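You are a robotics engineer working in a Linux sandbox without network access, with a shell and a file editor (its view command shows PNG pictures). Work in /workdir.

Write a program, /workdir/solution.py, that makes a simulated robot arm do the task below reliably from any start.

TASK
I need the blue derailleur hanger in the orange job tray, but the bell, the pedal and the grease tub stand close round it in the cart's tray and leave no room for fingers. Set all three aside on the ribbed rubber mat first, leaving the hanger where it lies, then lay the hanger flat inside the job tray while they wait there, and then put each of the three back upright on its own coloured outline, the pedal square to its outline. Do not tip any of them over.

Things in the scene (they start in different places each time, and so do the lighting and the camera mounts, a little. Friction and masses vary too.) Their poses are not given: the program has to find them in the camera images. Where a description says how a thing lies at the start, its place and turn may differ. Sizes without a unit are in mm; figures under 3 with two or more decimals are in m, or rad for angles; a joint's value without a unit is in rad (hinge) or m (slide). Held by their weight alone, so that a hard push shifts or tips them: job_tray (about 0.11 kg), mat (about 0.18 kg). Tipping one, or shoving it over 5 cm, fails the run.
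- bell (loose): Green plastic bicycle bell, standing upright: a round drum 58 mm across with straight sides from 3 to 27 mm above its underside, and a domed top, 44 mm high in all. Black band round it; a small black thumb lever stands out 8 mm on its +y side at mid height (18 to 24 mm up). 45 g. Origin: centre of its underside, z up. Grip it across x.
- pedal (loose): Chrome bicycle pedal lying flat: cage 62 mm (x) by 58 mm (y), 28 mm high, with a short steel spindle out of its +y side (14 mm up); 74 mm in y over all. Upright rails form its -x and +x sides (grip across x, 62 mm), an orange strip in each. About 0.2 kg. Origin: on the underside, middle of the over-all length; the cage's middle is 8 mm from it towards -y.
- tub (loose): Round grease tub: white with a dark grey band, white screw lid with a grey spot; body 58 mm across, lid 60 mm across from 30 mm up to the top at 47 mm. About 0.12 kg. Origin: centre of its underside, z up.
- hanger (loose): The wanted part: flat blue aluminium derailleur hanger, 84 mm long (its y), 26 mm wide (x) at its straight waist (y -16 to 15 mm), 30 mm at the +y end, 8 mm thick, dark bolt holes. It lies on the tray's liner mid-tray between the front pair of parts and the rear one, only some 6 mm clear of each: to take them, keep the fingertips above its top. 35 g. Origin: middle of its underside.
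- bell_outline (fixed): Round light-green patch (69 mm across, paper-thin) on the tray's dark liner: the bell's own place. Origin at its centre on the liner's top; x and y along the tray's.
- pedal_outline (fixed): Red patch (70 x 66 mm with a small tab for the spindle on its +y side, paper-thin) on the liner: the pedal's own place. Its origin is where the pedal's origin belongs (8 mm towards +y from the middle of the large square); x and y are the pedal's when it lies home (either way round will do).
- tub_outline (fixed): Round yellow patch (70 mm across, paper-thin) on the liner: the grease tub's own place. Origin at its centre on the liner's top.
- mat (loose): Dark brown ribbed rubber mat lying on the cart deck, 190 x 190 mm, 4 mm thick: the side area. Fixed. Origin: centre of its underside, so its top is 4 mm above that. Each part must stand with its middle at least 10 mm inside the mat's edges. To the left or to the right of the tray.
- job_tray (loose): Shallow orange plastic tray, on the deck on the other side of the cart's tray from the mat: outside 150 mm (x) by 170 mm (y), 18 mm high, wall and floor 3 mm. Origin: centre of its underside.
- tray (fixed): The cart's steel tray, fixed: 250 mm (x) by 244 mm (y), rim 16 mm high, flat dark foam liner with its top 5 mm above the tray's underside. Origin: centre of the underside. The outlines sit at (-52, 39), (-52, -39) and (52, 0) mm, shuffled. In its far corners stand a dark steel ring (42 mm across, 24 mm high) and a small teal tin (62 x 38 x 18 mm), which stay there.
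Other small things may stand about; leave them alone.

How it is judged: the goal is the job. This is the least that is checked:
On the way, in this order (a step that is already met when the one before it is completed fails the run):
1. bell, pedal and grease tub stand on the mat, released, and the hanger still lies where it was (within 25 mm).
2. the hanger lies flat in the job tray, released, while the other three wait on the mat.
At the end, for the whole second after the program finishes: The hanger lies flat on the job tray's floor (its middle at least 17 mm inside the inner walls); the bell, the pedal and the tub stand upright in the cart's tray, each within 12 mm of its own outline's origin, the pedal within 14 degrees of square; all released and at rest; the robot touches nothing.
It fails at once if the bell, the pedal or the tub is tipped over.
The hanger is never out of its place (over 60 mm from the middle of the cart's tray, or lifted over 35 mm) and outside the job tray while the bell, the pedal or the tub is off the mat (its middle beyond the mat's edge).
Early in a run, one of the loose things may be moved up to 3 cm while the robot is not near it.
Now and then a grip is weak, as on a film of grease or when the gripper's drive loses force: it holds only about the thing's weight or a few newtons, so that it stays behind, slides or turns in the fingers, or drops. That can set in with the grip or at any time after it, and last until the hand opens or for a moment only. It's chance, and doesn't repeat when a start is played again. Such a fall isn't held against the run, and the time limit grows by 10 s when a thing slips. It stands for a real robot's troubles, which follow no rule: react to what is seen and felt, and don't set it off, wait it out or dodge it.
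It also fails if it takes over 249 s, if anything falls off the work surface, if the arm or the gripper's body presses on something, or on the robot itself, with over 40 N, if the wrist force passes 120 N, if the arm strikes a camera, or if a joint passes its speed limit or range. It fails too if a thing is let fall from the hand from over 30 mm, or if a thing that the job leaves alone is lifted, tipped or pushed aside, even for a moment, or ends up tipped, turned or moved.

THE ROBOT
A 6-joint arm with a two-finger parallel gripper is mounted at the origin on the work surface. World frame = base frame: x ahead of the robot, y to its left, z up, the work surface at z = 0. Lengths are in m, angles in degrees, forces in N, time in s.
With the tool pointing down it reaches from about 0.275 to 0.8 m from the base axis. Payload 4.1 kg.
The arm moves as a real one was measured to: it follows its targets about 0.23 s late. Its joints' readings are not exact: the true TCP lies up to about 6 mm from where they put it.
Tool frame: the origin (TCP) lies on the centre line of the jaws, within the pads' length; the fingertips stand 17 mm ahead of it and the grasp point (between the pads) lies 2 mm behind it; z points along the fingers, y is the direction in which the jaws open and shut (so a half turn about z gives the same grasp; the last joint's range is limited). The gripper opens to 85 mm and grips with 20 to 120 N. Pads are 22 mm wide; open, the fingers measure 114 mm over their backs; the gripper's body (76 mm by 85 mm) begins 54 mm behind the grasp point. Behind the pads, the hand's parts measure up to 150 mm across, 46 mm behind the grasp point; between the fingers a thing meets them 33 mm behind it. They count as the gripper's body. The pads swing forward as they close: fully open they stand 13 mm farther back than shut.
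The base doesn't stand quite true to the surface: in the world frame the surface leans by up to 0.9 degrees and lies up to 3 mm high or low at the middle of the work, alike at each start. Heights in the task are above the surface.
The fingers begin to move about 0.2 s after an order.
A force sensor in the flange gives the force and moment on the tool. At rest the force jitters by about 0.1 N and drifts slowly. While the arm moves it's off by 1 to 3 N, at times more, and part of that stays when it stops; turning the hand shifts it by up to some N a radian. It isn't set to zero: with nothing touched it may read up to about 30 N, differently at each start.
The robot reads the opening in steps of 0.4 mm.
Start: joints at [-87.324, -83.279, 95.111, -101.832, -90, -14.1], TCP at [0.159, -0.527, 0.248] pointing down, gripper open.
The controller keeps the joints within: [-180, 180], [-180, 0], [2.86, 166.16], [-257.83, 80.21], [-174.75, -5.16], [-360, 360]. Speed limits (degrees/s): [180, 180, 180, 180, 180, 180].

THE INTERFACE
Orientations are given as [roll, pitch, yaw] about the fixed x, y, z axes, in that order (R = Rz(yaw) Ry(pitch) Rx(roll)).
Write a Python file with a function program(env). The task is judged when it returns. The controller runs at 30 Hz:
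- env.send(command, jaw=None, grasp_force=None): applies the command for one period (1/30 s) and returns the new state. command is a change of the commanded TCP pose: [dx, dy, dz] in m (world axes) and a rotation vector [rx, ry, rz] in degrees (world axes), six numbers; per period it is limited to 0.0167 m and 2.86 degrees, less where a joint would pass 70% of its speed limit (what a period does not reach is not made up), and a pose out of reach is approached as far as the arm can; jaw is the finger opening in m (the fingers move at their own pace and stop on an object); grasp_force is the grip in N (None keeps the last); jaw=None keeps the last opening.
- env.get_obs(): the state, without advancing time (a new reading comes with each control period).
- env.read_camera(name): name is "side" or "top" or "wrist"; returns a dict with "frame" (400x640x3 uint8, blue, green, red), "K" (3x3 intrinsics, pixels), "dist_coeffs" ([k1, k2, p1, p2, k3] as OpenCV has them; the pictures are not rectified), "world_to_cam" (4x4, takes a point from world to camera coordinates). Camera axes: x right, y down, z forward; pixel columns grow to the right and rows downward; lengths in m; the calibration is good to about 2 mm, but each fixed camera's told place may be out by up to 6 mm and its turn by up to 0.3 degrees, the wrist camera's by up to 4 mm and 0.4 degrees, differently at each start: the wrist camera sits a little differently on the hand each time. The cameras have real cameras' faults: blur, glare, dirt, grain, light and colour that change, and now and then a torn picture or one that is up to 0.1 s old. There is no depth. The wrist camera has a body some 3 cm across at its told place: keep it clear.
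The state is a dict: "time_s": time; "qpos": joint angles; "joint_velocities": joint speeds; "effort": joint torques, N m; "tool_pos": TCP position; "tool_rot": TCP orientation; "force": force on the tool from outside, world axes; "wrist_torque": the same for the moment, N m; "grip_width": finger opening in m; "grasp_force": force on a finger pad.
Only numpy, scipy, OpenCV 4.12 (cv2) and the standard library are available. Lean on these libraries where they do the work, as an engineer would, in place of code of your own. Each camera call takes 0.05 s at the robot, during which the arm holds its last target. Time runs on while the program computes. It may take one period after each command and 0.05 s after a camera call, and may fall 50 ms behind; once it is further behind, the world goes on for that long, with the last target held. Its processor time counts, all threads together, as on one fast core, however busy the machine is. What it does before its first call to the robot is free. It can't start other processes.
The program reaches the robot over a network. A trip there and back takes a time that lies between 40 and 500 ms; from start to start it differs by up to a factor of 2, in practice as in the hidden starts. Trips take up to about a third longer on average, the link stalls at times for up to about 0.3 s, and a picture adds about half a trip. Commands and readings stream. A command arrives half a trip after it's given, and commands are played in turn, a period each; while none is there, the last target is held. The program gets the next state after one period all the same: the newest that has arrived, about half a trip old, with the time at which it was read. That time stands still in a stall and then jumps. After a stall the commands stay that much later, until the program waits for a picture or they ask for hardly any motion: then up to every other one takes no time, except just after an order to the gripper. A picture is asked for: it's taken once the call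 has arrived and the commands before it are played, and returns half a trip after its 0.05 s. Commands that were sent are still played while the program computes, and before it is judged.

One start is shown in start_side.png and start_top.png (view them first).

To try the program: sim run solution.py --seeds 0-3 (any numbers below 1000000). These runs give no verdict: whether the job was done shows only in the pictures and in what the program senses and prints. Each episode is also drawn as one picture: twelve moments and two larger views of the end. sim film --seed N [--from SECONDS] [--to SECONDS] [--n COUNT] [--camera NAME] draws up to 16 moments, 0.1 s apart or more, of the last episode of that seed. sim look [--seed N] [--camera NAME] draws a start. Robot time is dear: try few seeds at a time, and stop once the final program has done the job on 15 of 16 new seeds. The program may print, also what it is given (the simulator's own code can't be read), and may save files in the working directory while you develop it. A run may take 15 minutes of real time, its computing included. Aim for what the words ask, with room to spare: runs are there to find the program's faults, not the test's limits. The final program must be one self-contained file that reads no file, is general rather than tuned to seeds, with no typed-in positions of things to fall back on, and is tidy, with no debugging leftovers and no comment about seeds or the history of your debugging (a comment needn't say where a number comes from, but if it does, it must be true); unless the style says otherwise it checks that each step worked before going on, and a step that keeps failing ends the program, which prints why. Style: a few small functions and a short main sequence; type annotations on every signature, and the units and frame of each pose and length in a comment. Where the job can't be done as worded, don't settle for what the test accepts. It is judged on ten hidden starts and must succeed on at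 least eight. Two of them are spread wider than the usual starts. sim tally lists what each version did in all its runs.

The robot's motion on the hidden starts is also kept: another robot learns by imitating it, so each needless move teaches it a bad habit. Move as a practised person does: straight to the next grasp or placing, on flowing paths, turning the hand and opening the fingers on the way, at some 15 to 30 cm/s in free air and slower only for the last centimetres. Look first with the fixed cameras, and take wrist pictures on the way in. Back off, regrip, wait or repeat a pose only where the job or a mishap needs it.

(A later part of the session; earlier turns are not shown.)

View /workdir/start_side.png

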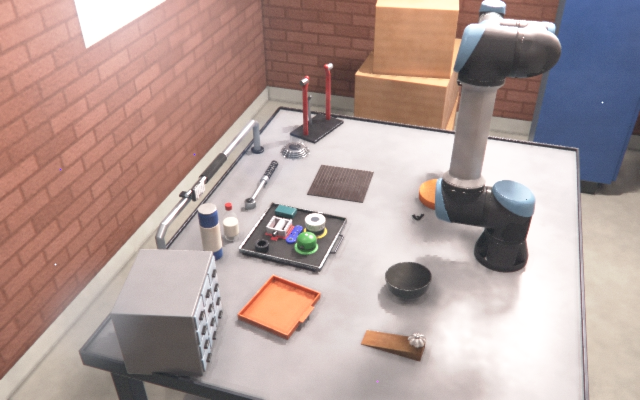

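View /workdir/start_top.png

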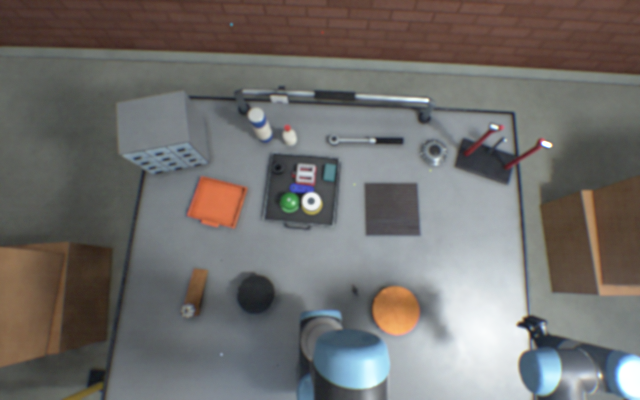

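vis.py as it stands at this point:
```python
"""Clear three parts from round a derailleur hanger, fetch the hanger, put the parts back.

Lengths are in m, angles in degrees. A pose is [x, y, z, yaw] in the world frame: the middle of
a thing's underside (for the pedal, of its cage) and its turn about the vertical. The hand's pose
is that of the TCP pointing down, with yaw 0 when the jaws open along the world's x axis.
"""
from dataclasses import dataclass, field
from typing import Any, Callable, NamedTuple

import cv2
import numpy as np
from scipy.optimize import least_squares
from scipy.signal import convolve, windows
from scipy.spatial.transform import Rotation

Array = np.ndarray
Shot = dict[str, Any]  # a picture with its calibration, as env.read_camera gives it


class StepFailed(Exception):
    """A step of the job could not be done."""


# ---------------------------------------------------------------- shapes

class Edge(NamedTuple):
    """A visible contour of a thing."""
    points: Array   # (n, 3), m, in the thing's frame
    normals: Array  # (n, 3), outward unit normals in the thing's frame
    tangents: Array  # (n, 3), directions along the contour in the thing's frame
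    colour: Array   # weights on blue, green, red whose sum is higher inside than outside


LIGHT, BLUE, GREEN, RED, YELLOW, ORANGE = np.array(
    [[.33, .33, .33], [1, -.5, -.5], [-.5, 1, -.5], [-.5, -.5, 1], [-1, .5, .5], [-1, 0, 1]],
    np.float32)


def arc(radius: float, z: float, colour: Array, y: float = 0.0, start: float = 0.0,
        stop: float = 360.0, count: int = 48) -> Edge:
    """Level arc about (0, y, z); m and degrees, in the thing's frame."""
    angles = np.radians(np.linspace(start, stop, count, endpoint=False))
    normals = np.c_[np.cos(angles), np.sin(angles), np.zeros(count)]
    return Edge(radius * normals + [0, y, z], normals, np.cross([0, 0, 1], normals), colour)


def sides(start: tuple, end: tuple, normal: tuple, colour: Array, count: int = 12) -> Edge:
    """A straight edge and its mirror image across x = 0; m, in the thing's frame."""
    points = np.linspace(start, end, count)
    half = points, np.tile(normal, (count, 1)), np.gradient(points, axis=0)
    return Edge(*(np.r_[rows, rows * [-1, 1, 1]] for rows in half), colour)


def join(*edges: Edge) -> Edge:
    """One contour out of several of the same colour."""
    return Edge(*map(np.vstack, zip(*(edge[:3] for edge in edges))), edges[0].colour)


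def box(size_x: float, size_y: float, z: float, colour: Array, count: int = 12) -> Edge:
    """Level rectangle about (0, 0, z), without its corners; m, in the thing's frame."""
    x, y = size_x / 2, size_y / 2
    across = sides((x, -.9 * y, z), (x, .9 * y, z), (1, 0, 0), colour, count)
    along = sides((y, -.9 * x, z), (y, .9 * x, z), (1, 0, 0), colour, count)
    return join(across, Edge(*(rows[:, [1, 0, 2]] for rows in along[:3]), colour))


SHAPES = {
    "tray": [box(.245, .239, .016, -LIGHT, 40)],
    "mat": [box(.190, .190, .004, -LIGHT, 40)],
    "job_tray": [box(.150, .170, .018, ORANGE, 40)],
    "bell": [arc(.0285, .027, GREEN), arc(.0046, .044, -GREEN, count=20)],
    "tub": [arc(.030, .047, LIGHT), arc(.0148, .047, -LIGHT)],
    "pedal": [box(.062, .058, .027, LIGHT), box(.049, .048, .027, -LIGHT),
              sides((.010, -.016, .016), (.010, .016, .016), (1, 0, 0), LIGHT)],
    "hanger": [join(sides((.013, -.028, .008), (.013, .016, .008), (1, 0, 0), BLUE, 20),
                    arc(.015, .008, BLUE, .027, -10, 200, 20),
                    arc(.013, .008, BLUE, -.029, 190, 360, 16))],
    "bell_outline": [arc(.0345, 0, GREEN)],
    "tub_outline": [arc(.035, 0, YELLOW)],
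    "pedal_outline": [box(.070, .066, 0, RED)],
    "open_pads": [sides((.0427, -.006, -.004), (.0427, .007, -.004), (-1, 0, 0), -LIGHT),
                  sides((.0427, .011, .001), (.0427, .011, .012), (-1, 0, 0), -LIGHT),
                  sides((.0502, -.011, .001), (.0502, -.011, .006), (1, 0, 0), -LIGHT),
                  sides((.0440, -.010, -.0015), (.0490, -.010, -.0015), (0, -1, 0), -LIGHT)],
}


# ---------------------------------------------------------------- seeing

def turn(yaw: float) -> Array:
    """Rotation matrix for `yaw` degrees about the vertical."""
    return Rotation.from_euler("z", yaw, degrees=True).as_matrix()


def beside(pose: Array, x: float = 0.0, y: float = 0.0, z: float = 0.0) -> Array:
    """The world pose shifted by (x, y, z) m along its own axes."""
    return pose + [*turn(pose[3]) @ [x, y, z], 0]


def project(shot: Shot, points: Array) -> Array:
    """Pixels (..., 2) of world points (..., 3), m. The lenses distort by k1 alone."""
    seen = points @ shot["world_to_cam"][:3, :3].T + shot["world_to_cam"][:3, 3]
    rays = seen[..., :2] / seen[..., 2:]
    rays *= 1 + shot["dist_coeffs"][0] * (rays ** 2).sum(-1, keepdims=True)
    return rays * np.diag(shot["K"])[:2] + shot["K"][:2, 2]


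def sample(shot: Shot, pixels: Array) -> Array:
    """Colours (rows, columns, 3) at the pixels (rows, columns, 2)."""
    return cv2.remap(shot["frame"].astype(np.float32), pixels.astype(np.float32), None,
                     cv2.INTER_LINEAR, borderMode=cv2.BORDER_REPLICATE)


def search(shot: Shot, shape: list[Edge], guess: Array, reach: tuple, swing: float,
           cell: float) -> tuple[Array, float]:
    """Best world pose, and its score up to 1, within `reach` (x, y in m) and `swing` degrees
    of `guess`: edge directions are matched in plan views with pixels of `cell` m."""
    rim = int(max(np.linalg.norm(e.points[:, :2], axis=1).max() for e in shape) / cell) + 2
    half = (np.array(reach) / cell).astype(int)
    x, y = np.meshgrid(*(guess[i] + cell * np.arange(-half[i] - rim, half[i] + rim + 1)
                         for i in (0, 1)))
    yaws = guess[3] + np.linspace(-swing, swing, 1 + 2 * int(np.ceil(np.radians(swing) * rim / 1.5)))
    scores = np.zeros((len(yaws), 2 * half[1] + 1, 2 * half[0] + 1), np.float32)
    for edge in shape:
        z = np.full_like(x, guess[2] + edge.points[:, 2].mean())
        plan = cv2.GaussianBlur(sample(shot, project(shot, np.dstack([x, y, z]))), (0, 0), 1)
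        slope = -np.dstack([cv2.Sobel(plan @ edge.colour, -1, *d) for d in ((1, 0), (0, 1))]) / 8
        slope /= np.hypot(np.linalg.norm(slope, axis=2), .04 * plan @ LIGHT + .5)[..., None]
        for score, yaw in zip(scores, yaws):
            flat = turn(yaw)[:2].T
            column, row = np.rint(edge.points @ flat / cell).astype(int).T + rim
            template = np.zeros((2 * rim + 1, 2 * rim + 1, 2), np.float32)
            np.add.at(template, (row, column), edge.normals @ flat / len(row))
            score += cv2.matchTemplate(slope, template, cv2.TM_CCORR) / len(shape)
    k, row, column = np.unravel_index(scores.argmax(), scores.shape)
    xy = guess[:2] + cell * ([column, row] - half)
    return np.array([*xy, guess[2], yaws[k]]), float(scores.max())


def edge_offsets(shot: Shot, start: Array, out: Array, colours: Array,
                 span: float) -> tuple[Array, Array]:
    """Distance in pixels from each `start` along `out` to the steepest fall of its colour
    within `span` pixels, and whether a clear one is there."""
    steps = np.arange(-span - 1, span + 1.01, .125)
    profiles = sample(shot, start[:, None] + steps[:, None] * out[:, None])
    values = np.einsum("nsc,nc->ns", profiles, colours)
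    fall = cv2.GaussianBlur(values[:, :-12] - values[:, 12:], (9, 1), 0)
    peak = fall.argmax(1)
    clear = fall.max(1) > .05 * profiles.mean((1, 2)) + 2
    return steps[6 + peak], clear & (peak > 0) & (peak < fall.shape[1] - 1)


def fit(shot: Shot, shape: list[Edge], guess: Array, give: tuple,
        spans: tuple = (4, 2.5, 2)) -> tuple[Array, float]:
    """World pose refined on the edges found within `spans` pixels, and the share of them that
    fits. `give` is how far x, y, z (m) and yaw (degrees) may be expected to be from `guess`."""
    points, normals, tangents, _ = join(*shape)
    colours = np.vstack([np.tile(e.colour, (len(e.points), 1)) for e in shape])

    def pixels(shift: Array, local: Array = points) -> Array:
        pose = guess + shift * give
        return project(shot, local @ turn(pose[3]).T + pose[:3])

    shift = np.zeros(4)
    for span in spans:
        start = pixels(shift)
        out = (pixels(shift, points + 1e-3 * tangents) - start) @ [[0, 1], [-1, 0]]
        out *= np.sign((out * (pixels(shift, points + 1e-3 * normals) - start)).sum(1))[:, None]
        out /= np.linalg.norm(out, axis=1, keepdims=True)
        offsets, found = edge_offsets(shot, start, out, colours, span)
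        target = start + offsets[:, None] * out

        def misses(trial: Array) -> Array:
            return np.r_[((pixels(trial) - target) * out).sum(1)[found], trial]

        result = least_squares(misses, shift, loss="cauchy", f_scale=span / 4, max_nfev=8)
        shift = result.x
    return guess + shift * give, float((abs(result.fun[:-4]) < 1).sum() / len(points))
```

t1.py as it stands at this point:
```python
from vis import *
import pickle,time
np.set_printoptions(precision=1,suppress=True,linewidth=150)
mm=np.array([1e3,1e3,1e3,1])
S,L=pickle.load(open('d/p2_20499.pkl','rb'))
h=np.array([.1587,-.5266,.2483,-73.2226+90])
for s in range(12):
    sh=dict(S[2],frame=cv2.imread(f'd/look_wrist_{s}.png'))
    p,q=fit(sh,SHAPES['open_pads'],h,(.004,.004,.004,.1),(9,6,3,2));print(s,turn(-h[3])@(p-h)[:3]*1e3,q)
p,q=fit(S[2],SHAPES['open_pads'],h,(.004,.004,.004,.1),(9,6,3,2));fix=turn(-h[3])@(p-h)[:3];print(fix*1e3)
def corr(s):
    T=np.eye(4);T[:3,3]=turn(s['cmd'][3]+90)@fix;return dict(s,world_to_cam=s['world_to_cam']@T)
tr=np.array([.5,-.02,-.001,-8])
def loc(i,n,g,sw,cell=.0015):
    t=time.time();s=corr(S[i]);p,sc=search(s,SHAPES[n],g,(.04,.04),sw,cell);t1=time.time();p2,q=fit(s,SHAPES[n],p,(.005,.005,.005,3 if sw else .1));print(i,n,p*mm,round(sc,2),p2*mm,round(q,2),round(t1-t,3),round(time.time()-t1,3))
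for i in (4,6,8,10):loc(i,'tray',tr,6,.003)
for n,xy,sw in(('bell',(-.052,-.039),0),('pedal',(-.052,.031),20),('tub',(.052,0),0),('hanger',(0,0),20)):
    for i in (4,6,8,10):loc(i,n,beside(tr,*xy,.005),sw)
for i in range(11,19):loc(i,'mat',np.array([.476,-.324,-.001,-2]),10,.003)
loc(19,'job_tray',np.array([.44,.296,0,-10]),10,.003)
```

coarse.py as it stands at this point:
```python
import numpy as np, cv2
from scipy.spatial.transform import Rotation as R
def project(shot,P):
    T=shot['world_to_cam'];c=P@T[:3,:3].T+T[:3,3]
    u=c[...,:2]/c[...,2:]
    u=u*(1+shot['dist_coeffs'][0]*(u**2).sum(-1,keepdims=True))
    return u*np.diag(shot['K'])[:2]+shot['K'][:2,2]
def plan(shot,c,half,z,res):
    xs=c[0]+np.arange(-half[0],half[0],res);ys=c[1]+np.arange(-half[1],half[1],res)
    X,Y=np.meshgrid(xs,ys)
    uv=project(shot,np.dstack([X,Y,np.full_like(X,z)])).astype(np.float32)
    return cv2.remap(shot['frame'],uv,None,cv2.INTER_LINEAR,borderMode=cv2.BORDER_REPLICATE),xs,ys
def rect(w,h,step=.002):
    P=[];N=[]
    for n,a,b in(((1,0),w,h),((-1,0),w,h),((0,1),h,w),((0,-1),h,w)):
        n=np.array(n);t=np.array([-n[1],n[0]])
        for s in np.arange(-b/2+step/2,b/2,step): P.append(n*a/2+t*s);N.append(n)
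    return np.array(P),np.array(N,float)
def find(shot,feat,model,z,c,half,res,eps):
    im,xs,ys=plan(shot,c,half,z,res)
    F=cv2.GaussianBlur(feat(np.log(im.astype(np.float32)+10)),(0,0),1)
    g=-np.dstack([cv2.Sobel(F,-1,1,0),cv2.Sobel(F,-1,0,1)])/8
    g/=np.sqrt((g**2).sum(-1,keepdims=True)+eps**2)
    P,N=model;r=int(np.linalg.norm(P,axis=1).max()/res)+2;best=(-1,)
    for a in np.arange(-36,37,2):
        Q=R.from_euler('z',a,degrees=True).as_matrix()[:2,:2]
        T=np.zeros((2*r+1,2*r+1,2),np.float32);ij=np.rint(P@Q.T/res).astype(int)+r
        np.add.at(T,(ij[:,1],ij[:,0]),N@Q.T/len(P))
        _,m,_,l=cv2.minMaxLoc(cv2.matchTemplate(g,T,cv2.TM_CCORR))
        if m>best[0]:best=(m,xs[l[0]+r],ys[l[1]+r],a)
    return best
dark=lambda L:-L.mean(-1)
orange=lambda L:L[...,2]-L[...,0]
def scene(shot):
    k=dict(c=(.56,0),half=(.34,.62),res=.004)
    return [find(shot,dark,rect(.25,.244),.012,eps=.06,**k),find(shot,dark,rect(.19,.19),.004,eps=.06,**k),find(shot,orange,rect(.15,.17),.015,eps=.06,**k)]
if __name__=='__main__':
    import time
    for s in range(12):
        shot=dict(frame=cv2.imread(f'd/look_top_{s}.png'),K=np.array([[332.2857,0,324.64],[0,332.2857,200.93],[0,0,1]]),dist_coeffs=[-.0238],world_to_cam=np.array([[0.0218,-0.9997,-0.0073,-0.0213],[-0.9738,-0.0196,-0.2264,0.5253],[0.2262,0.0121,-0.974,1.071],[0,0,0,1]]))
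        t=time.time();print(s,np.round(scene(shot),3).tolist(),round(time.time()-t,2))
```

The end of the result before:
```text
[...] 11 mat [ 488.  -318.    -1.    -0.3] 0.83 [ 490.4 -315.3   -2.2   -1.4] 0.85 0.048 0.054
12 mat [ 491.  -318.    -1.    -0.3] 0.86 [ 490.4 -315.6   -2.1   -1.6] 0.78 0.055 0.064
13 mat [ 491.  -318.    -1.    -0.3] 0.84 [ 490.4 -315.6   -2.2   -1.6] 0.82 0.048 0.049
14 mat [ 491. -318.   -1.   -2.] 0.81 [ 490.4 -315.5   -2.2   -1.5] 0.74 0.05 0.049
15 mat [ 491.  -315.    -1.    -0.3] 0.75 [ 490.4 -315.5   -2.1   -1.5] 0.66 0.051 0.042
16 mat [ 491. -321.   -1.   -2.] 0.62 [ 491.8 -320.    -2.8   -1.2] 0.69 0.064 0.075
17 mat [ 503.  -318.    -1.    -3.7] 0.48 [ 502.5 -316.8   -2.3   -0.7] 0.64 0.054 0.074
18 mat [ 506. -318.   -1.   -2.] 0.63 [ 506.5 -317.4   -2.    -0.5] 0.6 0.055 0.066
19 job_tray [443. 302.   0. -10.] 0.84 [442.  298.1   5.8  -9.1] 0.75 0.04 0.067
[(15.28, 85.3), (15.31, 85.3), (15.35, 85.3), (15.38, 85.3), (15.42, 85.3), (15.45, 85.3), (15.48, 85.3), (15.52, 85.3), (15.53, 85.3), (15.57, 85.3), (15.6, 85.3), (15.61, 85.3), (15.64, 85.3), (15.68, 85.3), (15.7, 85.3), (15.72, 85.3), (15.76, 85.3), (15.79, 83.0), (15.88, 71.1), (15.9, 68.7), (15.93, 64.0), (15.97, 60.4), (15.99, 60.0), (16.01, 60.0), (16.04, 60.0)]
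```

```bash
cd /workdir; cat > dr.py <<'E'
from vis import *
def draw(s,shape,p,k=6,half=(60,50),gam=1):
    uv=project(s,join(*shape).points@turn(p[3]).T+p[:3]);c=uv.mean(0).round()
    M=np.array([[k,0,k*(half[0]-c[0])],[0,k,k*(half[1]-c[1])]],float)
    im=cv2.warpAffine((255*(s['frame']/255)**gam).astype(np.uint8),M,(int(2*k*half[0]),int(2*k*half[1])),flags=cv2.INTER_CUBIC)
    for q in uv:cv2.circle(im,tuple(int(v) for v in (M@[*q,1]).round()),1 if k<4 else 2,(255,0,255),-1)
    return im
E
cat > t2.py <<'E'
exec(open('t1.py').read().split("def loc")[0].replace('range(12)','range(0)'))
from dr import draw
def tri(mk,g,ids=(4,6,8,10)):
    x=np.array(g)
    for it in range(4):
        D=[]
        for i in ids:
            s=corr(S[i]);e=mk(x[3]);p=np.array([*x[:3],-6.5]);pp,q=fit(s,[e],p,(.003,.003,.003,.1),(2.5,2,1.5))
            D.append((s,project(s,e.points@turn(-6.5).T+pp[:3])))
        x=least_squares(lambda x:np.concatenate([(project(s,mk(x[3]).points@turn(-6.5).T+x[:3])-uv).ravel() for s,uv in D]),x,x_scale=1e-3).x
    print(x*1e3)
tri(lambda r:arc(r,0,-GREEN),(.4415,-.057,.048,.0046))
tri(lambda r:arc(r,0,GREEN),(.4415,-.057,.031,.0285))
tri(lambda r:arc(r,0,-LIGHT),(.551,-.028,.052,.0148),(4,6,10))
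tri(lambda r:arc(r,0,LIGHT),(.551,-.028,.052,.030),(4,6,10))
tri(lambda r:box(r,r*58/62,0,LIGHT),(.449,.012,.032,.062))
tri(lambda r:box(r,r*48/49,0,-LIGHT),(.449,.012,.032,.049))
tri(lambda r:box(r,r-.006,0,-LIGHT),(.500,-.025,.018,.245))
a=draw(S[2],SHAPES['open_pads'],p,10,(90,30),.7)
b=np.hstack([draw(corr(S[6]),SHAPES['hanger'],np.array([.4992,-.0222,.008,-8.1]),9,(50,50)),draw(corr(S[8]),SHAPES['pedal'],np.array([.4489,.0111,.005,-5.5]),9,(50,50))])
cv2.imwrite('d/m.png',np.vstack([a,b]))
E
python3 t2.py
```

View /workdir/d/m.png

```text
[-1.   3.1  1.3]
[441.5 -58.6  49.9   4.1]
[441.9 -58.4  38.1  26.8]
[549.8 -28.8  54.6  14.1]
[549.9 -28.3  53.2  30.2]
[449.4  11.8  31.3  62.1]
[449.   11.7  31.7  48.7]
[500.5 -24.5  16.6 247.5]
```

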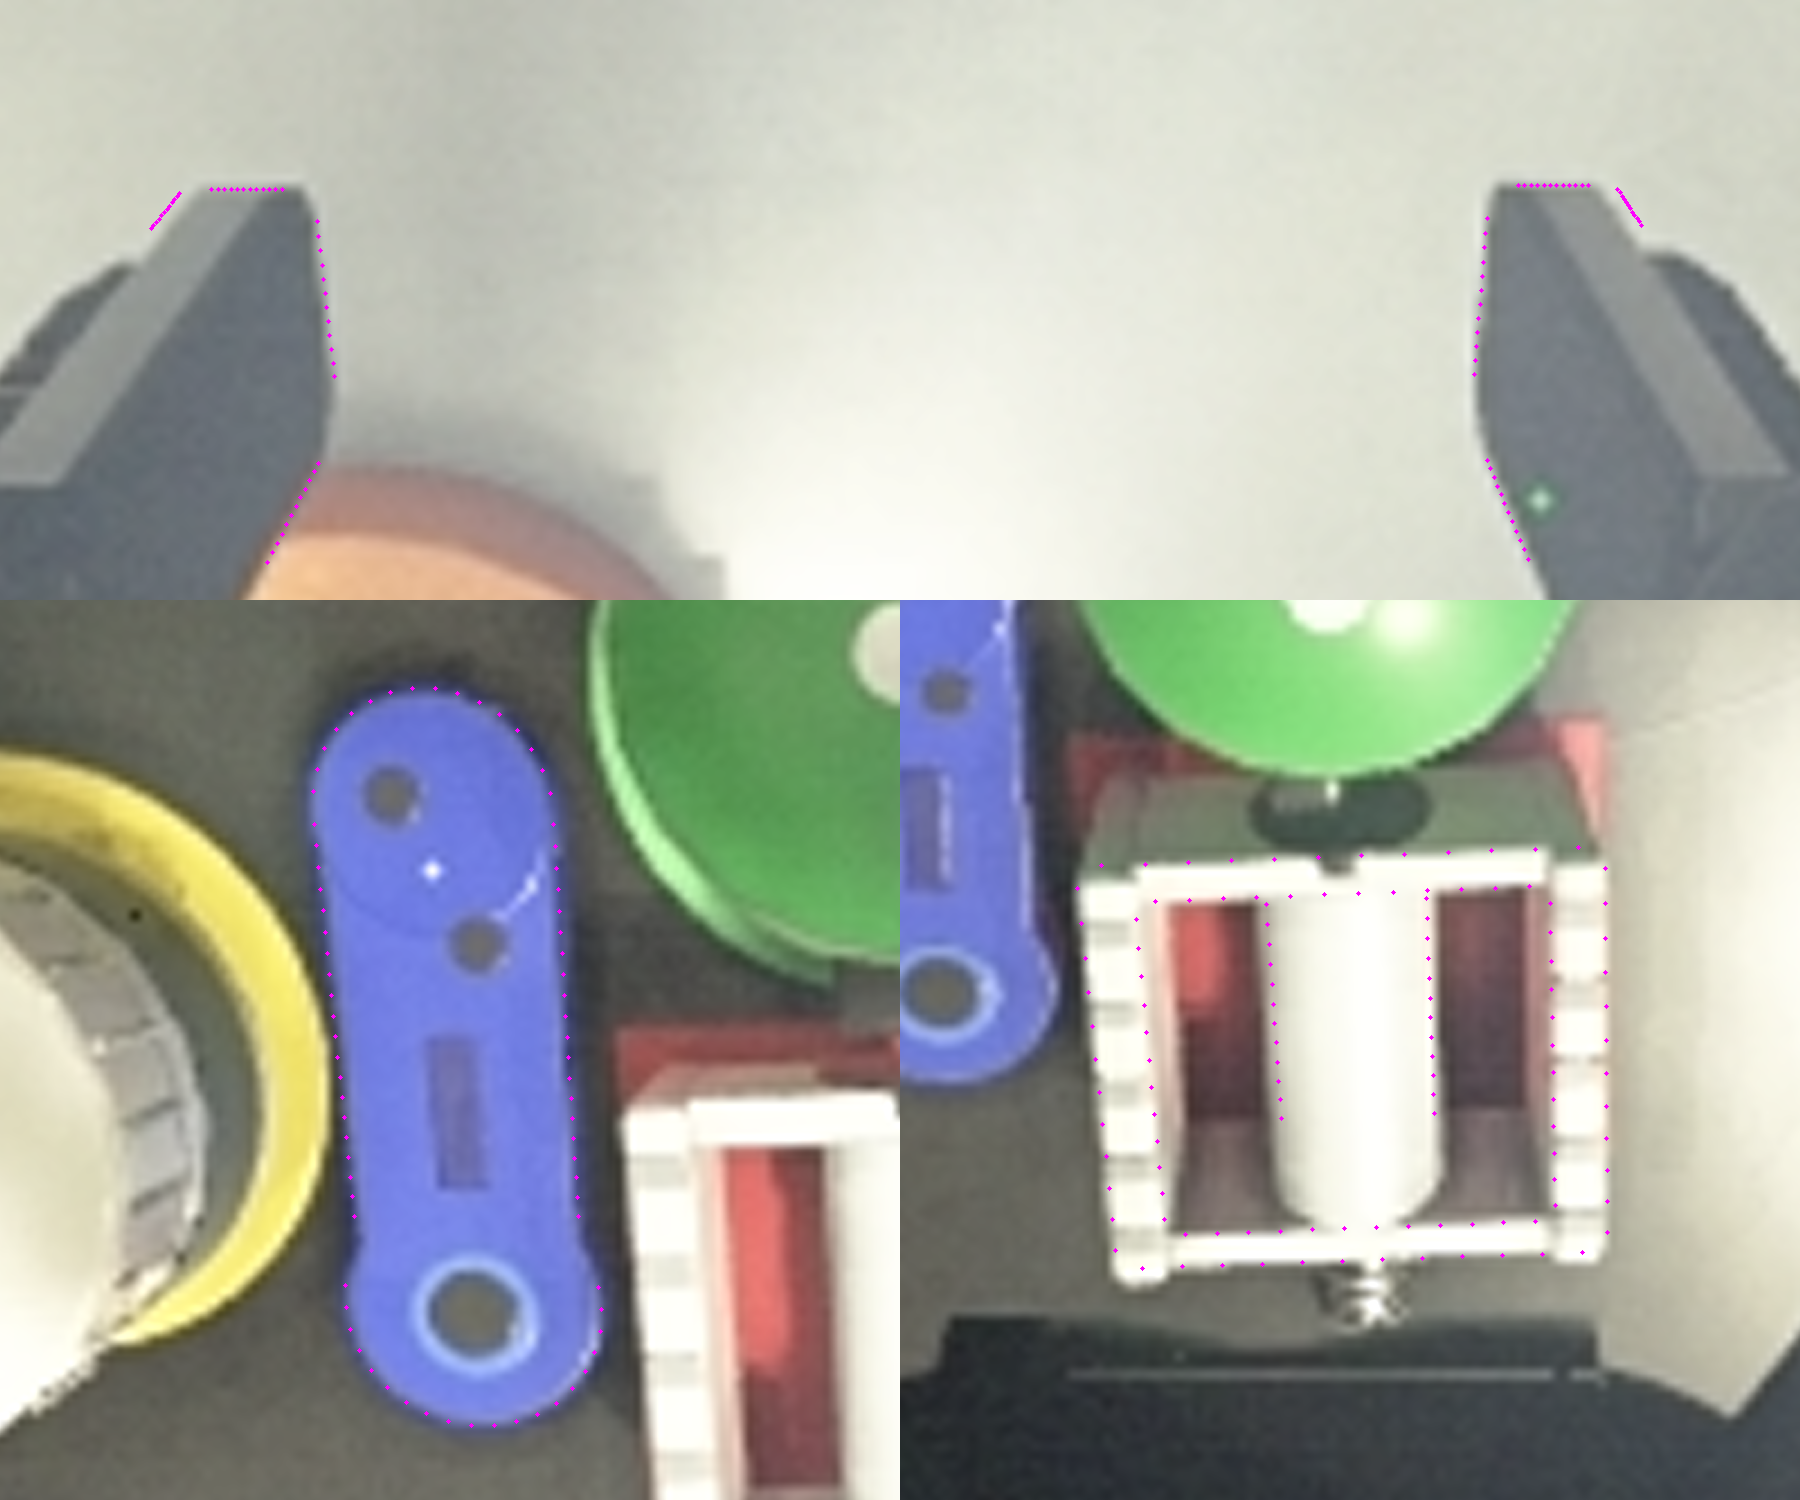

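```bash
cd /workdir; python3 - <<'E'
s=open('/workdir/vis.py').read()
s=s.replace("box(.245, .239, .016","box(.2475, .2415, .016").replace("arc(.0285, .027, GREEN), arc(.0046, .044","arc(.0268, .032, GREEN), arc(.0041, .044").replace("arc(.030, .047, LIGHT), arc(.0148","arc(.0302, .047, LIGHT), arc(.0141").replace(".058, .027, LIGHT), box(.049, .048, .027",".058, .0255, LIGHT), box(.0487, .0477, .0255").replace(".0502",".0490").replace("(.0490, -.010,","(.0480, -.010,")
open('/workdir/vis.py','w').write(s)
E
cat > t2.py <<'E'
exec(open('t1.py').read().split("for i in (4,6,8,10)")[0])
for i in range(3,11):
    print((np.linalg.inv(S[i]['world_to_cam'])[:3,3]-np.linalg.inv(S[i+i%2]['world_to_cam'])[:3,3])*1e3)
    loc(i,'tray',tr,6,.003);loc(i,'bell',beside(tr,-.052,-.039,.005),0)
cv2.imwrite('d/m.png',np.vstack([np.hstack([S[i]['frame'] for i in r]) for r in ((3,5),(7,9))]))
E
python3 t2.py
```

View /workdir/d/m.png

```text
0 [-1.   2.9  1.5] 1.0
1 [2.9 2.4 1. ] 0.9583333333333334
2 [-0.3  3.7 -0.1] 1.0
3 [0.1 0.5 2.1] 1.0
4 [ 0.2  0.  -2.6] 1.0
5 [-0.7 -2.  -1.3] 1.0
6 [-0.9  0.8  3.3] 0.9895833333333334
7 [1.3 0.9 1.3] 1.0
8 [1.6 1.7 1.1] 1.0
9 [-1.4  0.8  1.2] 0.96875
10 [ 2.8  3.1 -1.2] 0.9791666666666666
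11 [-0.9  3.9 -0.7] 0.9791666666666666
[-1.   2.9  1.5]
[-4.3 -7.3  1.3]
3 tray [500.  -23.   -1.   -6.5] 0.88 [500.4 -24.2  -0.5  -6.4] 0.88 0.036 0.042
3 bell [441.6 -58.9   4.   -8. ] 0.81 [441.6 -57.9   3.9  -8. ] 0.91 0.012 0.045
[0. 0. 0.]
4 tray [500.  -23.   -1.   -6.5] 0.89 [500.5 -24.4  -0.1  -6.5] 0.87 0.041 0.046
4 bell [441.6 -58.9   4.   -8. ] 0.84 [441.7 -58.    3.8  -8. ] 0.94 0.012 0.036
[ 16.3 -15.6  23.5]
5 tray [500.  -23.   -1.   -6.5] 0.89 [500.5 -22.9  -0.2  -6.8] 0.86 0.044 0.049
5 bell [441.6 -57.4   4.   -8. ] 0.79 [441.7 -57.9   7.3  -8. ] 0.72 0.012 0.038
[0. 0. 0.]
6 tray [500.  -23.   -1.   -6.5] 0.87 [500.8 -23.6   1.5  -6.7] 0.77 0.044 0.057
6 bell [441.6 -57.4   4.   -8. ] 0.83 [441.8 -58.1   7.1  -8. ] 0.71 0.012 0.053
[ 5.  31.4  0. ]
7 tray [500.  -23.   -1.   -6.5] 0.64 [500.2 -24.5   1.3  -6.6] 0.73 0.045 0.056
7 bell [441.6 -57.4   4.   -8. ] 0.79 [441.5 -58.2   7.5  -8. ] 0.72 0.012 0.039
[0. 0. 0.]
8 tray [500.  -23.   -1.   -6.5] 0.47 [499.9 -24.5   1.   -6.5] 0.63 0.046 0.04
8 bell [441.6 -57.4   4.   -8. ] 0.86 [441.4 -57.8   5.5  -8. ] 0.93 0.012 0.037
[-32.7  -8.2   0.7]
9 tray [500.  -23.   -1.   -6.5] 0.51 [500.1 -24.2  -2.2  -6.6] 0.58 0.046 0.067
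9 bell [441.6 -57.4   4.   -8. ] 0.82 [441.3 -58.    4.9  -8. ] 0.85 0.011 0.04
[0. 0. 0.]
10 tray [500.  -23.   -1.   -6.5] 0.68 [499.9 -24.5  -1.4  -6.5] 0.74 0.042 0.049
10 bell [441.6 -58.9   4.   -8. ] 0.88 [441.2 -58.3   4.6  -8. ] 0.93 0.011 0.032
```

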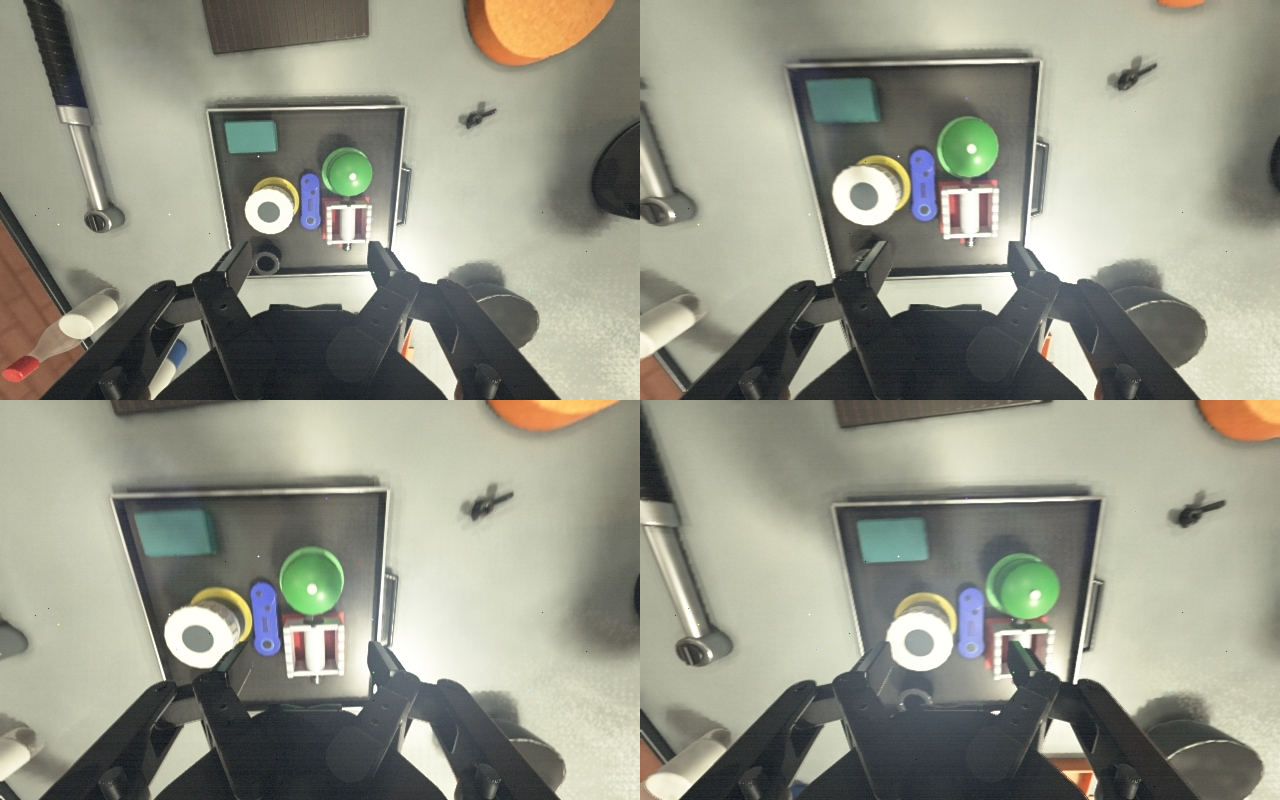

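```bash
cd /workdir; cat > act.py <<'E'


def locate(shot: Shot, name: str, guess: Array, reach: float, swing: float = 20.0,
           z_give: float = .004) -> Array | None:
    """World pose of a thing within `reach` m and `swing` degrees of `guess`, or None."""
    is_round = name.startswith(ROUND)
    cell, least = (.003, .3) if name in STATIONS else (.0015, .56)
    pose, score = search(shot, SHAPES[name], guess, (reach, reach), 0 if is_round else swing, cell)
    pose, share = fit(shot, SHAPES[name], pose, (.005, .005, z_give, .01 if is_round else 3))
    return pose if score > least and share > .6 * least else None


# ---------------------------------------------------------------- the scene

Poses = dict[str, Array]  # last known world pose of each thing

STATIONS = ("tray", "mat", "job_tray")
PARTS = ("bell", "pedal", "tub")
ROUND = ("bell", "tub")
WIDTH = {"bell": .058, "pedal": .062, "tub": .060, "hanger": .026}  # m, between the pads
TIPS = {"bell": .014, "pedal": .014, "tub": .022, "hanger": .002}  # m, fingertips over underside
FLOOR = {"tray": .005, "mat": .004, "job_tray": .003}  # m, over the station's underside
SLOTS = np.array([[-.052, .039], [-.052, -.039], [.052, 0]])  # m, outlines in the tray's frame
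CAGE_Y = -.008  # m, the pedal's cage from its origin
# Blocks, each covering those before it: owner, then x, y, size x, size y, top (m, owner's frame).
BLOCKS = [("mat", 0, 0, .190, .190, .004),
          ("job_tray", 0, 0, .154, .174, .018), ("job_tray", 0, 0, .140, .160, .003),
          ("tray", 0, 0, .254, .248, .016), ("tray", 0, 0, .240, .234, .005),
          ("tray", .088, .090, .064, .064, .029), ("tray", .082, -.090, .076, .056, .023),
          ("pedal", 0, .008, .062, .074, .028), ("bell", 0, 0, .058, .058, .044),
          ("tub", 0, 0, .060, .060, .047)]


def relief(poses: Poses, points: Array, without: str) -> Array:
    """World height (m) of whatever stands under each world point (n, 2), but for one thing."""
    _, ys, zs, _ = np.array(sorted((poses[name] for name in STATIONS), key=lambda p: p[1])).T
    heights = np.interp(points[:, 1], ys, zs)
    for owner, x, y, size_x, size_y, top in BLOCKS:
        if owner != without:
            local = (points - poses[owner][:2]) @ turn(poses[owner][3])[:2, :2] - [x, y]
            heights[(abs(local) < [size_x / 2, size_y / 2]).all(1)] = poses[owner][2] + top
    return heights


def patch(pose: Array, half_x: float, half_y: float) -> Array:
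    """World points (n, 2) filling a rectangle about a world pose; half sizes in m."""
    x, y = np.meshgrid(np.linspace(-half_x, half_x, 15), np.linspace(-half_y, half_y, 15))
    return np.c_[x.ravel(), y.ravel()] @ turn(pose[3])[:2, :2].T + pose[:2]


def resting(poses: Poses, name: str, pose: Array) -> Array:
    """The world pose with its height set to that of the surface there."""
    return np.array([*pose[:2], np.median(relief(poses, patch(pose, .02, .02), name)), pose[3]])


def read_layout(shot: Shot) -> Poses | None:
    """Rough world poses of all things from a fixed camera, or None if they make no sense."""
    ahead = np.array([.56, 0, 0, 0])  # middle of the space searched: all the arm reaches ahead
    found = {name: search(shot, SHAPES[name], ahead, (.22, .52), 36, .005) for name in STATIONS}
    poses = {name: pose for name, (pose, _) in found.items()}
    tray = poses["tray"]
    mat_y, job_y = (poses[name][1] - tray[1] for name in ("mat", "job_tray"))
    if min(score for _, score in found.values()) < .45 or mat_y * job_y > -.18 ** 2:
        return None
    slots = [beside(tray, x, y, FLOOR["tray"]) for x, y in SLOTS]
    scores = [[search(shot, SHAPES[name][:2], slot, (.014, .014), 0, .002)[1] for slot in slots]
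              for name in PARTS]
    for name, index in zip(PARTS, linear_sum_assignment(scores, maximize=True)[1]):
        poses[name] = slots[index]
    return poses | {"hanger": beside(tray, z=FLOOR["tray"])}


def read_outlines(shot: Shot, poses: Poses) -> bool:
    """Find the three bare outlines; they also give the tray's exact pose. False if unseen."""
    names = [f"{part}_outline" for part in PARTS]
    shifts = [np.array([[x, y + CAGE_Y * (part == "pedal"), FLOOR["tray"]] for x, y in SLOTS])
              for part in PARTS]
    scores = np.array([[search(shot, SHAPES[name], beside(poses["tray"], *shift), (.012, .012),
                               0, .0015)[1] for shift in row] for name, row in zip(names, shifts)])
    chosen = linear_sum_assignment(scores, maximize=True)
    shifts = np.array(shifts)[chosen]
    pattern = [edge._replace(points=edge.points + shift)
               for name, shift in zip(names, shifts) for edge in SHAPES[name]]
    tray, score = search(shot, pattern, poses["tray"], (.012, .012), 2, .002)
    tray, share = fit(shot, pattern, tray, (.005, .005, .004, 3))
    if score < .5 or share < .4:
        return False
    poses.update({name: beside(tray, *shift) for name, shift in zip(names, shifts)}, tray=tray)
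    return True


# ---------------------------------------------------------------- the arm

RATE = 30                           # control periods a second
FAST, BRISK, SLOW = .28, .16, .06   # m/s: in free air, going up or down, the last centimetre
TURN_SPEED = 60                     # degrees/s
OPEN, NARROW = .085, .050           # m, openings for the parts and for the hanger
GRIP_FORCE = 30                     # N
STIFFNESS = 13000                   # N/m, of the arm pressing down
HOVER = .085                        # m, TCP over the surface when looking before a grasp
TRIES = 5


def tips_ahead(opening: float) -> float:
    """How far (m) the fingertips stand ahead of the TCP at an opening (m)."""
    return float(np.interp(opening, [0, .026, .045, .060, .075, OPEN],
                           [.017, .0165, .0149, .0123, .0081, .004]))


class Arm:
    """The robot with its hand pointing down."""

    def __init__(self, env: Any) -> None:
        self.env = env
        self.state = env.get_obs()
        self.target = np.array([*self.state["tool_pos"], self.state["tool_rot"][2] + 90])
        self.camera_error = np.zeros(3)  # m, hand's frame: told minus true wrist camera place
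        self.held_at = self.target[:2].copy()  # m, world: where the hand last felt its load

    def step(self, pose: Array, jaw: float | None = None) -> None:
        """Command a world pose, and perhaps an opening (m), for one period."""
        change = pose - self.target
        self.state = self.env.send([*change[:3], 0, 0, change[3]], jaw, GRIP_FORCE)
        self.target = pose.copy()

    def hold(self, seconds: float, jaw: float | None = None) -> None:
        """Stay in place, perhaps ordering an opening (m)."""
        for _ in range(round(seconds * RATE)):
            self.step(self.target, jaw)

    def holds(self, name: str) -> bool:
        """Whether the fingers stand about as far apart as the thing is wide."""
        return -.007 < self.state["grip_width"] - WIDTH[name] < .011

    def move(self, *legs: tuple[Array, float], jaw: float | None = None,
             load: str | None = None) -> None:
        """Flow through (world pose, speed in m/s) legs, rounding the corners. If the `load` is
        lost on the way, come to a stop."""
        corners = np.array([self.target, *(pose for pose, _ in legs)])
        changes = np.diff(corners, axis=0)
        seconds = np.maximum(np.linalg.norm(changes[:, :3], axis=1) / [v for _, v in legs],
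                             abs(changes[:, 3]) / TURN_SPEED) + 1e-6
        ticks = np.r_[0, np.cumsum(seconds)] * RATE
        path = make_interp_spline(ticks, corners, k=1)(np.arange(1, ticks[-1]))
        path = deque([*path, corners[-1]])
        weights = windows.hann(14)[1:-1]
        recent = deque([self.target] * len(weights), len(weights))
        while path or np.ptp(recent, axis=0).any():
            recent.append(path.popleft() if path else recent[-1])
            self.step(np.average(recent, axis=0, weights=weights), jaw)
            if load and self.holds(load):
                self.held_at = self.state["tool_pos"][:2]
            elif load:
                path.clear()

    def glide(self, pose: Array, height: float, jaw: float | None = None,
              load: str | None = None) -> None:
        """Rise to a world `height` (m), cross to a world pose and ease into it."""
        up = np.array([*self.target[:2], max(self.target[2], height), self.target[3]])
        near = pose + (up - pose) * .010 / max(np.linalg.norm((up - pose)[:3]), .010)
        self.move((up, BRISK), (near, FAST), (pose, SLOW), jaw=jaw, load=load)

    def lower(self, pose: Array, clear: float, jaw: float | None = None) -> None:
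        """Go down to a world pose, being in line with it from `clear` m above it."""
        self.move((beside(pose, z=clear), BRISK), (beside(pose, z=.008), BRISK), (pose, SLOW),
                  jaw=jaw)

    def look(self) -> Shot:
        """A wrist picture, its calibration corrected by the camera's known error."""
        shot = self.env.read_camera("wrist")
        self.state = self.env.get_obs()
        correction = np.eye(4)
        correction[:3, 3] = turn(self.target[3]) @ self.camera_error
        return {**shot, "world_to_cam": shot["world_to_cam"] @ correction}

    def calibrate(self) -> None:
        """Learn where the wrist camera really sits from how it sees the open fingers."""
        for _ in range(TRIES):
            shot = self.look()
            seen, share = fit(shot, SHAPES["open_pads"], self.target, (.004, .004, .004, .01),
                              (9, 6, 3, 2))
            error = turn(-self.target[3]) @ (seen - self.target)[:3]
            if share > .7 and abs(error).max() < .007:
                self.camera_error = error
                self.eye = turn(-self.target[3]) @ (camera_place(shot) - error @ turn(self.target[3]).T - self.target[:3])
                return
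        raise StepFailed("the wrist camera does not show the fingers clearly")

    def hand_in(self, shot: Shot) -> Array:
        """The hand's world pose at the moment a wrist picture was taken."""
        return np.array([*camera_place(shot) - turn(self.target[3]) @ self.eye, self.target[3]])


def camera_place(shot: Shot) -> Array:
    """Where the camera was (m, world)."""
    return np.linalg.inv(shot["world_to_cam"])[:3, 3]


# ---------------------------------------------------------------- the job

def survey(env: Any) -> Poses:
    """Rough world poses of everything, from the fixed cameras."""
    for camera in ("top", "side", "top", "side"):
        if poses := read_layout(env.read_camera(camera)):
            return poses
    raise StepFailed("the fixed cameras do not show the tray, the mat and the job tray")


def update_station(shot: Shot, poses: Poses, station: str) -> bool:
    """Correct a station's pose from a wrist picture. False if it is not seen."""
    pose = locate(shot, station, poses[station], .045, 12)
    if pose is not None:
        poses[station] = pose
    return pose is not None


def find(arm: Arm, poses: Poses, name: str, lost: bool) -> None:
    """Go over a thing, opening the fingers, and measure its pose. If it is not there, or was
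    `lost` on the way, look further about, from higher up if need be."""
    misses = 0
    for _ in range(TRIES + 2):
        guess = resting(poses, name, poses[name])
        over = beside(guess, z=HOVER + .05 * max(0, misses - 1))
        arm.glide(over, guess[2] + HOVER - .015, OPEN)
        arm.hold(.1)
        shot = arm.look()
        if "tray_seen" not in poses and update_station(shot, poses, "tray"):
            poses["tray_seen"] = poses["tray"]
            poses["mat"][2] = poses["job_tray"][2] = poses["tray"][2]
        if name == "hanger" and "tub_outline" not in poses:
            read_outlines(shot, poses)
        guess = resting(poses, name, poses[name])
        reach, swing = (.09 + .04 * misses, 90) if lost or misses else (.044, 20)
        pose = locate(shot, name, guess, reach, swing, .0002 if name == "hanger" else .002)
        if pose is None:
            misses += 1
            continue
        poses[name], lost, misses = pose, False, 0
        if np.linalg.norm((pose - over)[:2]) < .05 and (name != "hanger" or "tub_outline" in poses):
            return
    raise StepFailed(f"cannot find the {name} lying right way up")


def plan_grasp(poses: Poses, name: str) -> Array:
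    """The hand's world pose for gripping a thing, with the fingers clear of all round it."""
    opening = NARROW if name == "hanger" else OPEN
    inner, outer = WIDTH[name] / 2 + .003, opening / 2 + .013
    options = []
    for swing in (0, 20, -20, 40, -40, 60, -60, 90) if name in ROUND else (0,):
        pose = poses[name] + [0, 0, 0, swing]
        fingers = [patch(beside(pose, side * (inner + outer) / 2), (outer - inner) / 2, .012)
                   for side in (-1, 1)]
        tips = max(pose[2] + TIPS[name], relief(poses, np.vstack(fingers), name).max() + .002)
        options.append(np.array([*pose[:2], tips + tips_ahead(WIDTH[name]), pose[3]]))
    grasp = min(options, key=lambda option: round(option[2], 3))
    if grasp[2] - tips_ahead(WIDTH[name]) - poses[name][2] > max(TIPS[name], .018) + .006:
        raise StepFailed(f"no room for the fingers round the {name}")
    return grasp


def grip(arm: Arm, name: str, grasp: Array) -> bool:
    """Go down to the world pose `grasp` and close the fingers. True if they hold the thing."""
    free = arm.state["force"][2]
    arm.lower(grasp, .030, NARROW if name == "hanger" else OPEN)
    arm.hold(.07)
    for _ in range(2 * RATE):
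        arm.hold(1 / RATE, 0)
        if arm.state["grip_width"] < WIDTH[name] + .011 and arm.state["grasp_force"] > GRIP_FORCE / 2:
            break
    pressing = arm.state["force"][2] - free
    return arm.holds(name)


def carry(arm: Arm, poses: Poses, name: str, goal: Array) -> bool:
    """Bring the held thing over its goal (world pose), only as high as what it passes needs.
    False if it was lost on the way."""
    start = poses[name]
    swept = np.vstack([patch(pose, .046, .036) for pose in np.linspace(start, goal, 25)])
    underside = max(start[2] + .038, relief(poses, swept, name).max() + .015)
    height = underside + arm.target[2] - start[2]
    arm.held_at = start[:2]
    arm.glide(np.array([*goal[:2], height, goal[3]]), height, load=name)
    return arm.holds(name)


def offset_in_hand(arm: Arm, shot: Shot, name: str) -> Array:
    """Where the held thing's underside is (m, hand's frame): as gripped unless it is seen to
    have slid."""
    gripped = np.array([0, 0, -TIPS[name] - tips_ahead(WIDTH[name])])
    hand = arm.hand_in(shot)
    seen = locate(shot, name, beside(hand, *gripped), .015, 0, .0002 if name == "hanger" else .006)
    if seen is None:
        return gripped
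    offset = turn(-hand[3]) @ (seen - hand)[:3]
    return np.array([0, offset[1], offset[2] if offset[2] < gripped[2] - .003 else gripped[2]])


def set_down(arm: Arm, poses: Poses, name: str, goal: Array, offset: Array, slack: float) -> bool:
    """Set the held thing (at `offset`, m in the hand's frame) down on the world pose `goal` and
    let go. True if it is then seen to stand within `slack` m of it."""
    pose = beside(goal, *-offset)
    arm.lower(pose, min(.030, arm.target[2] - pose[2]))
    arm.hold(.07)
    arm.hold(.3, NARROW if name == "hanger" else OPEN)
    seen = locate(arm.look(), name, goal, .03, 20, .002)
    poses[name] = goal if seen is None else seen
    miss = poses[name] - goal
    return seen is not None and np.linalg.norm(miss[:2]) < slack and abs(miss[3]) < 8


def transfer(arm: Arm, poses: Poses, name: str, station: str, spot: tuple, slack: float) -> None:
    """Move a thing to `spot` (x, y in m, the station's frame), to within `slack` m."""
    lost = False
    for _ in range(TRIES):
        find(arm, poses, name, lost)
        if not grip(arm, name, plan_grasp(poses, name)):
            print(f"missed the {name}")
            arm.hold(.3, NARROW if name == "hanger" else OPEN)
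            continue
        if carry(arm, poses, name, beside(poses[station], *spot)):
            shot = arm.look()
        lost = not arm.holds(name)
        if lost:
            print(f"the {name} slipped out")
            poses[name] = np.array([*arm.held_at, *poses[name][2:]])
            continue
        if station != "tray":
            update_station(shot, poses, station)
        goal = beside(poses[station], *spot, FLOOR[station])
        if set_down(arm, poses, name, goal, offset_in_hand(arm, shot, name), slack):
            return
        print(f"the {name} is not where it was put")
    raise StepFailed(f"could not move the {name} to the {station}")


def spot_in(poses: Poses, station: str, name: str) -> Array:
    """Where a thing is (x, y in m) in a station's frame."""
    return (turn(-poses[station][3]) @ (poses[name] - poses[station])[:3])[:2]


def program(env: Any) -> None:
    """Clear the parts on to the mat, move the hanger, put the parts back."""
    try:
        arm = Arm(env)
        poses = survey(env)
        arm.calibrate()
        side = np.sign(spot_in(poses, "tray", "mat")[1])
        order = sorted(PARTS, key=lambda part: spot_in(poses, "tray", part) @ [1, -side])
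        for part, spot in zip(order, [(-.052, side * .047), (-.052, -side * .047), (.052, 0)]):
            transfer(arm, poses, part, "mat", (spot[0], spot[1] + CAGE_Y * (part == "pedal")), .015)
        transfer(arm, poses, "hanger", "job_tray", (0, 0), .020)
        for part in reversed(order):
            transfer(arm, poses, part, "tray", spot_in(poses, "tray", f"{part}_outline") * [1, 1.04], .006)
        arm.move((beside(arm.target, z=.1), BRISK))
        shot = arm.look()
        for part in PARTS:
            seen = locate(shot, part, poses[part], .02, 20, .001)
            print(part, None if seen is None else (seen - poses[f"{part}_outline"]) * [1e3, 1e3, 1e3, 1])
    except StepFailed as failure:
        print(f"stopped: {failure}")
E
sed -i 's/^from dataclasses.*/from collections import deque/; s/Any, Callable,/Any,/; s/^from scipy.optimize.*/from scipy.interpolate import make_interp_spline\nfrom scipy.optimize import least_squares, linear_sum_assignment/; s/import convolve, windows/import windows/' vis.py
cat vis.py act.py > solution.py
cat > wrap.py <<'E'


# ---- development recorder
import pickle as _pk
_program, _locate, _outl = program, locate, read_outlines
_EV = []; _SH = []; _LOG = []
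def locate(shot, name, guess, reach, swing=20., z_give=.004):
    r = _locate(shot, name, guess, reach, swing, z_give)
    _EV.append(dict(i=len(_SH)-1, name=name, guess=guess.copy(), reach=reach, swing=swing, z_give=z_give, w2c=shot['world_to_cam'], r=None if r is None else r.copy()))
    return r
def read_outlines(shot, poses):
    g = poses['tray'].copy(); r = _outl(shot, poses)
    _EV.append(dict(i=len(_SH)-1, name='outlines', guess=g, w2c=shot['world_to_cam'], r=poses['tray'].copy() if r else None))
    return r
class _Env:
    def __init__(s, e): s.e = e; s.jaw = None
    def get_obs(s): return s.e.get_obs()
    def send(s, c, jaw=None, grasp_force=None):
        o = s.e.send(c, jaw=jaw, grasp_force=grasp_force); _LOG.append((c, jaw, o)); return o
    def read_camera(s, n):
        c = s.e.read_camera(n); _SH.append(dict(c, name=n, obs=s.e.get_obs(), k=len(_LOG))); return c
def program(env):
    np.set_printoptions(precision=1, suppress=True)
    try: _program(_Env(env))
    finally:
        tag = '%06d' % (int(abs(_SH[0]['world_to_cam'][:3, 3]).sum() * 1e8) % 1000000)
        _pk.dump((_SH, _LOG, _EV), open(f'd/run_{tag}.pkl', 'wb')); print('tag', tag)
E
cat > t3.py <<'E'
from solution import *
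import time
for s in range(12):
    shot=dict(frame=cv2.imread(f'd/look_top_{s}.png'),K=np.array([[332.2857,0,324.64],[0,332.2857,200.93],[0,0,1]]),dist_coeffs=[-.0238],world_to_cam=np.array([[0.0218,-0.9997,-0.0073,-0.0213],[-0.9738,-0.0196,-0.2264,0.5253],[0.2262,0.0121,-0.974,1.071],[0,0,0,1]]))
    t=time.time();p=read_layout(shot);t=time.time()-t
    tray=p['tray'];slots = [beside(tray, x, y, .005) for x, y in SLOTS]
    print(s,round(t,2),[np.round(search(shot,SHAPES[n],p[n],(.01,.01),3,.005)[1],2).item() for n in STATIONS],{n:spot_in(p,'tray',n).round(2).tolist() for n in PARTS},np.round([[search(shot, SHAPES[name][:2], slot, (.014, .014), 0, .002)[1] for slot in slots] for name in PARTS],2).tolist())
E
python3 t3.py
```

```text
0 0.72 [0.89, 0.97, 0.92] {'bell': [-0.05, -0.04], 'pedal': [-0.05, 0.04], 'tub': [0.05, -0.0]} [[0.24, 0.71, 0.11], [0.62, 0.13, 0.17], [0.46, 0.2, 0.92]]
1 0.66 [0.91, 0.96, 0.96] {'bell': [-0.05, 0.04], 'pedal': [0.05, 0.0], 'tub': [-0.05, -0.04]} [[0.69, 0.15, 0.28], [0.23, 0.18, 0.61], [0.28, 0.93, 0.59]]
2 0.7 [0.92, 0.88, 0.96] {'bell': [-0.05, -0.04], 'pedal': [0.05, 0.0], 'tub': [-0.05, 0.04]} [[0.2, 0.74, 0.34], [0.18, 0.18, 0.66], [0.94, 0.19, 0.59]]
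3 0.64 [0.83, 0.97, 0.94] {'bell': [0.05, -0.0], 'pedal': [-0.05, -0.04], 'tub': [-0.05, 0.04]} [[0.15, 0.3, 0.7], [0.14, 0.66, 0.11], [0.91, 0.43, 0.26]]
4 0.64 [0.93, 0.96, 0.96] {'bell': [-0.05, 0.04], 'pedal': [0.05, -0.0], 'tub': [-0.05, -0.04]} [[0.65, 0.12, 0.32], [0.25, 0.19, 0.61], [0.33, 0.93, 0.58]]
5 0.63 [0.91, 0.94, 0.97] {'bell': [-0.05, -0.04], 'pedal': [-0.05, 0.04], 'tub': [0.05, 0.0]} [[0.38, 0.75, 0.13], [0.6, 0.11, 0.2], [0.5, 0.29, 0.87]]
6 0.64 [0.91, 0.97, 0.95] {'bell': [-0.05, -0.04], 'pedal': [0.05, -0.0], 'tub': [-0.05, 0.04]} [[0.1, 0.68, 0.19], [0.21, 0.26, 0.63], [0.93, 0.58, 0.55]]
7 0.7 [0.93, 0.97, 0.97] {'bell': [0.05, -0.0], 'pedal': [-0.05, -0.04], 'tub': [-0.05, 0.04]} [[0.17, 0.33, 0.7], [0.16, 0.7, 0.11], [0.93, 0.4, 0.47]]
8 0.72 [0.91, 0.97, 0.97] {'bell': [-0.05, -0.04], 'pedal': [0.05, -0.0], 'tub': [-0.05, 0.04]} [[0.13, 0.76, 0.18], [0.2, 0.14, 0.63], [0.94, 0.18, 0.48]]
9 0.69 [0.9, 0.96, 0.91] {'bell': [-0.05, 0.04], 'pedal': [-0.05, -0.04], 'tub': [0.05, 0.0]} [[0.69, 0.38, 0.16], [0.2, 0.62, 0.23], [0.34, 0.41, 0.58]]
10 0.69 [0.91, 0.96, 0.96] {'bell': [-0.05, -0.04], 'pedal': [0.05, 0.0], 'tub': [-0.05, 0.04]} [[0.12, 0.76, 0.23], [0.21, 0.22, 0.59], [0.85, 0.34, 0.51]]
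11 0.68 [0.77, 0.91, 0.88] {'bell': [0.05, -0.0], 'pedal': [-0.05, 0.04], 'tub': [-0.05, -0.04]} [[0.15, 0.1, 0.51], [0.46, 0.2, 0.1], [0.38, 0.41, 0.17]]
```

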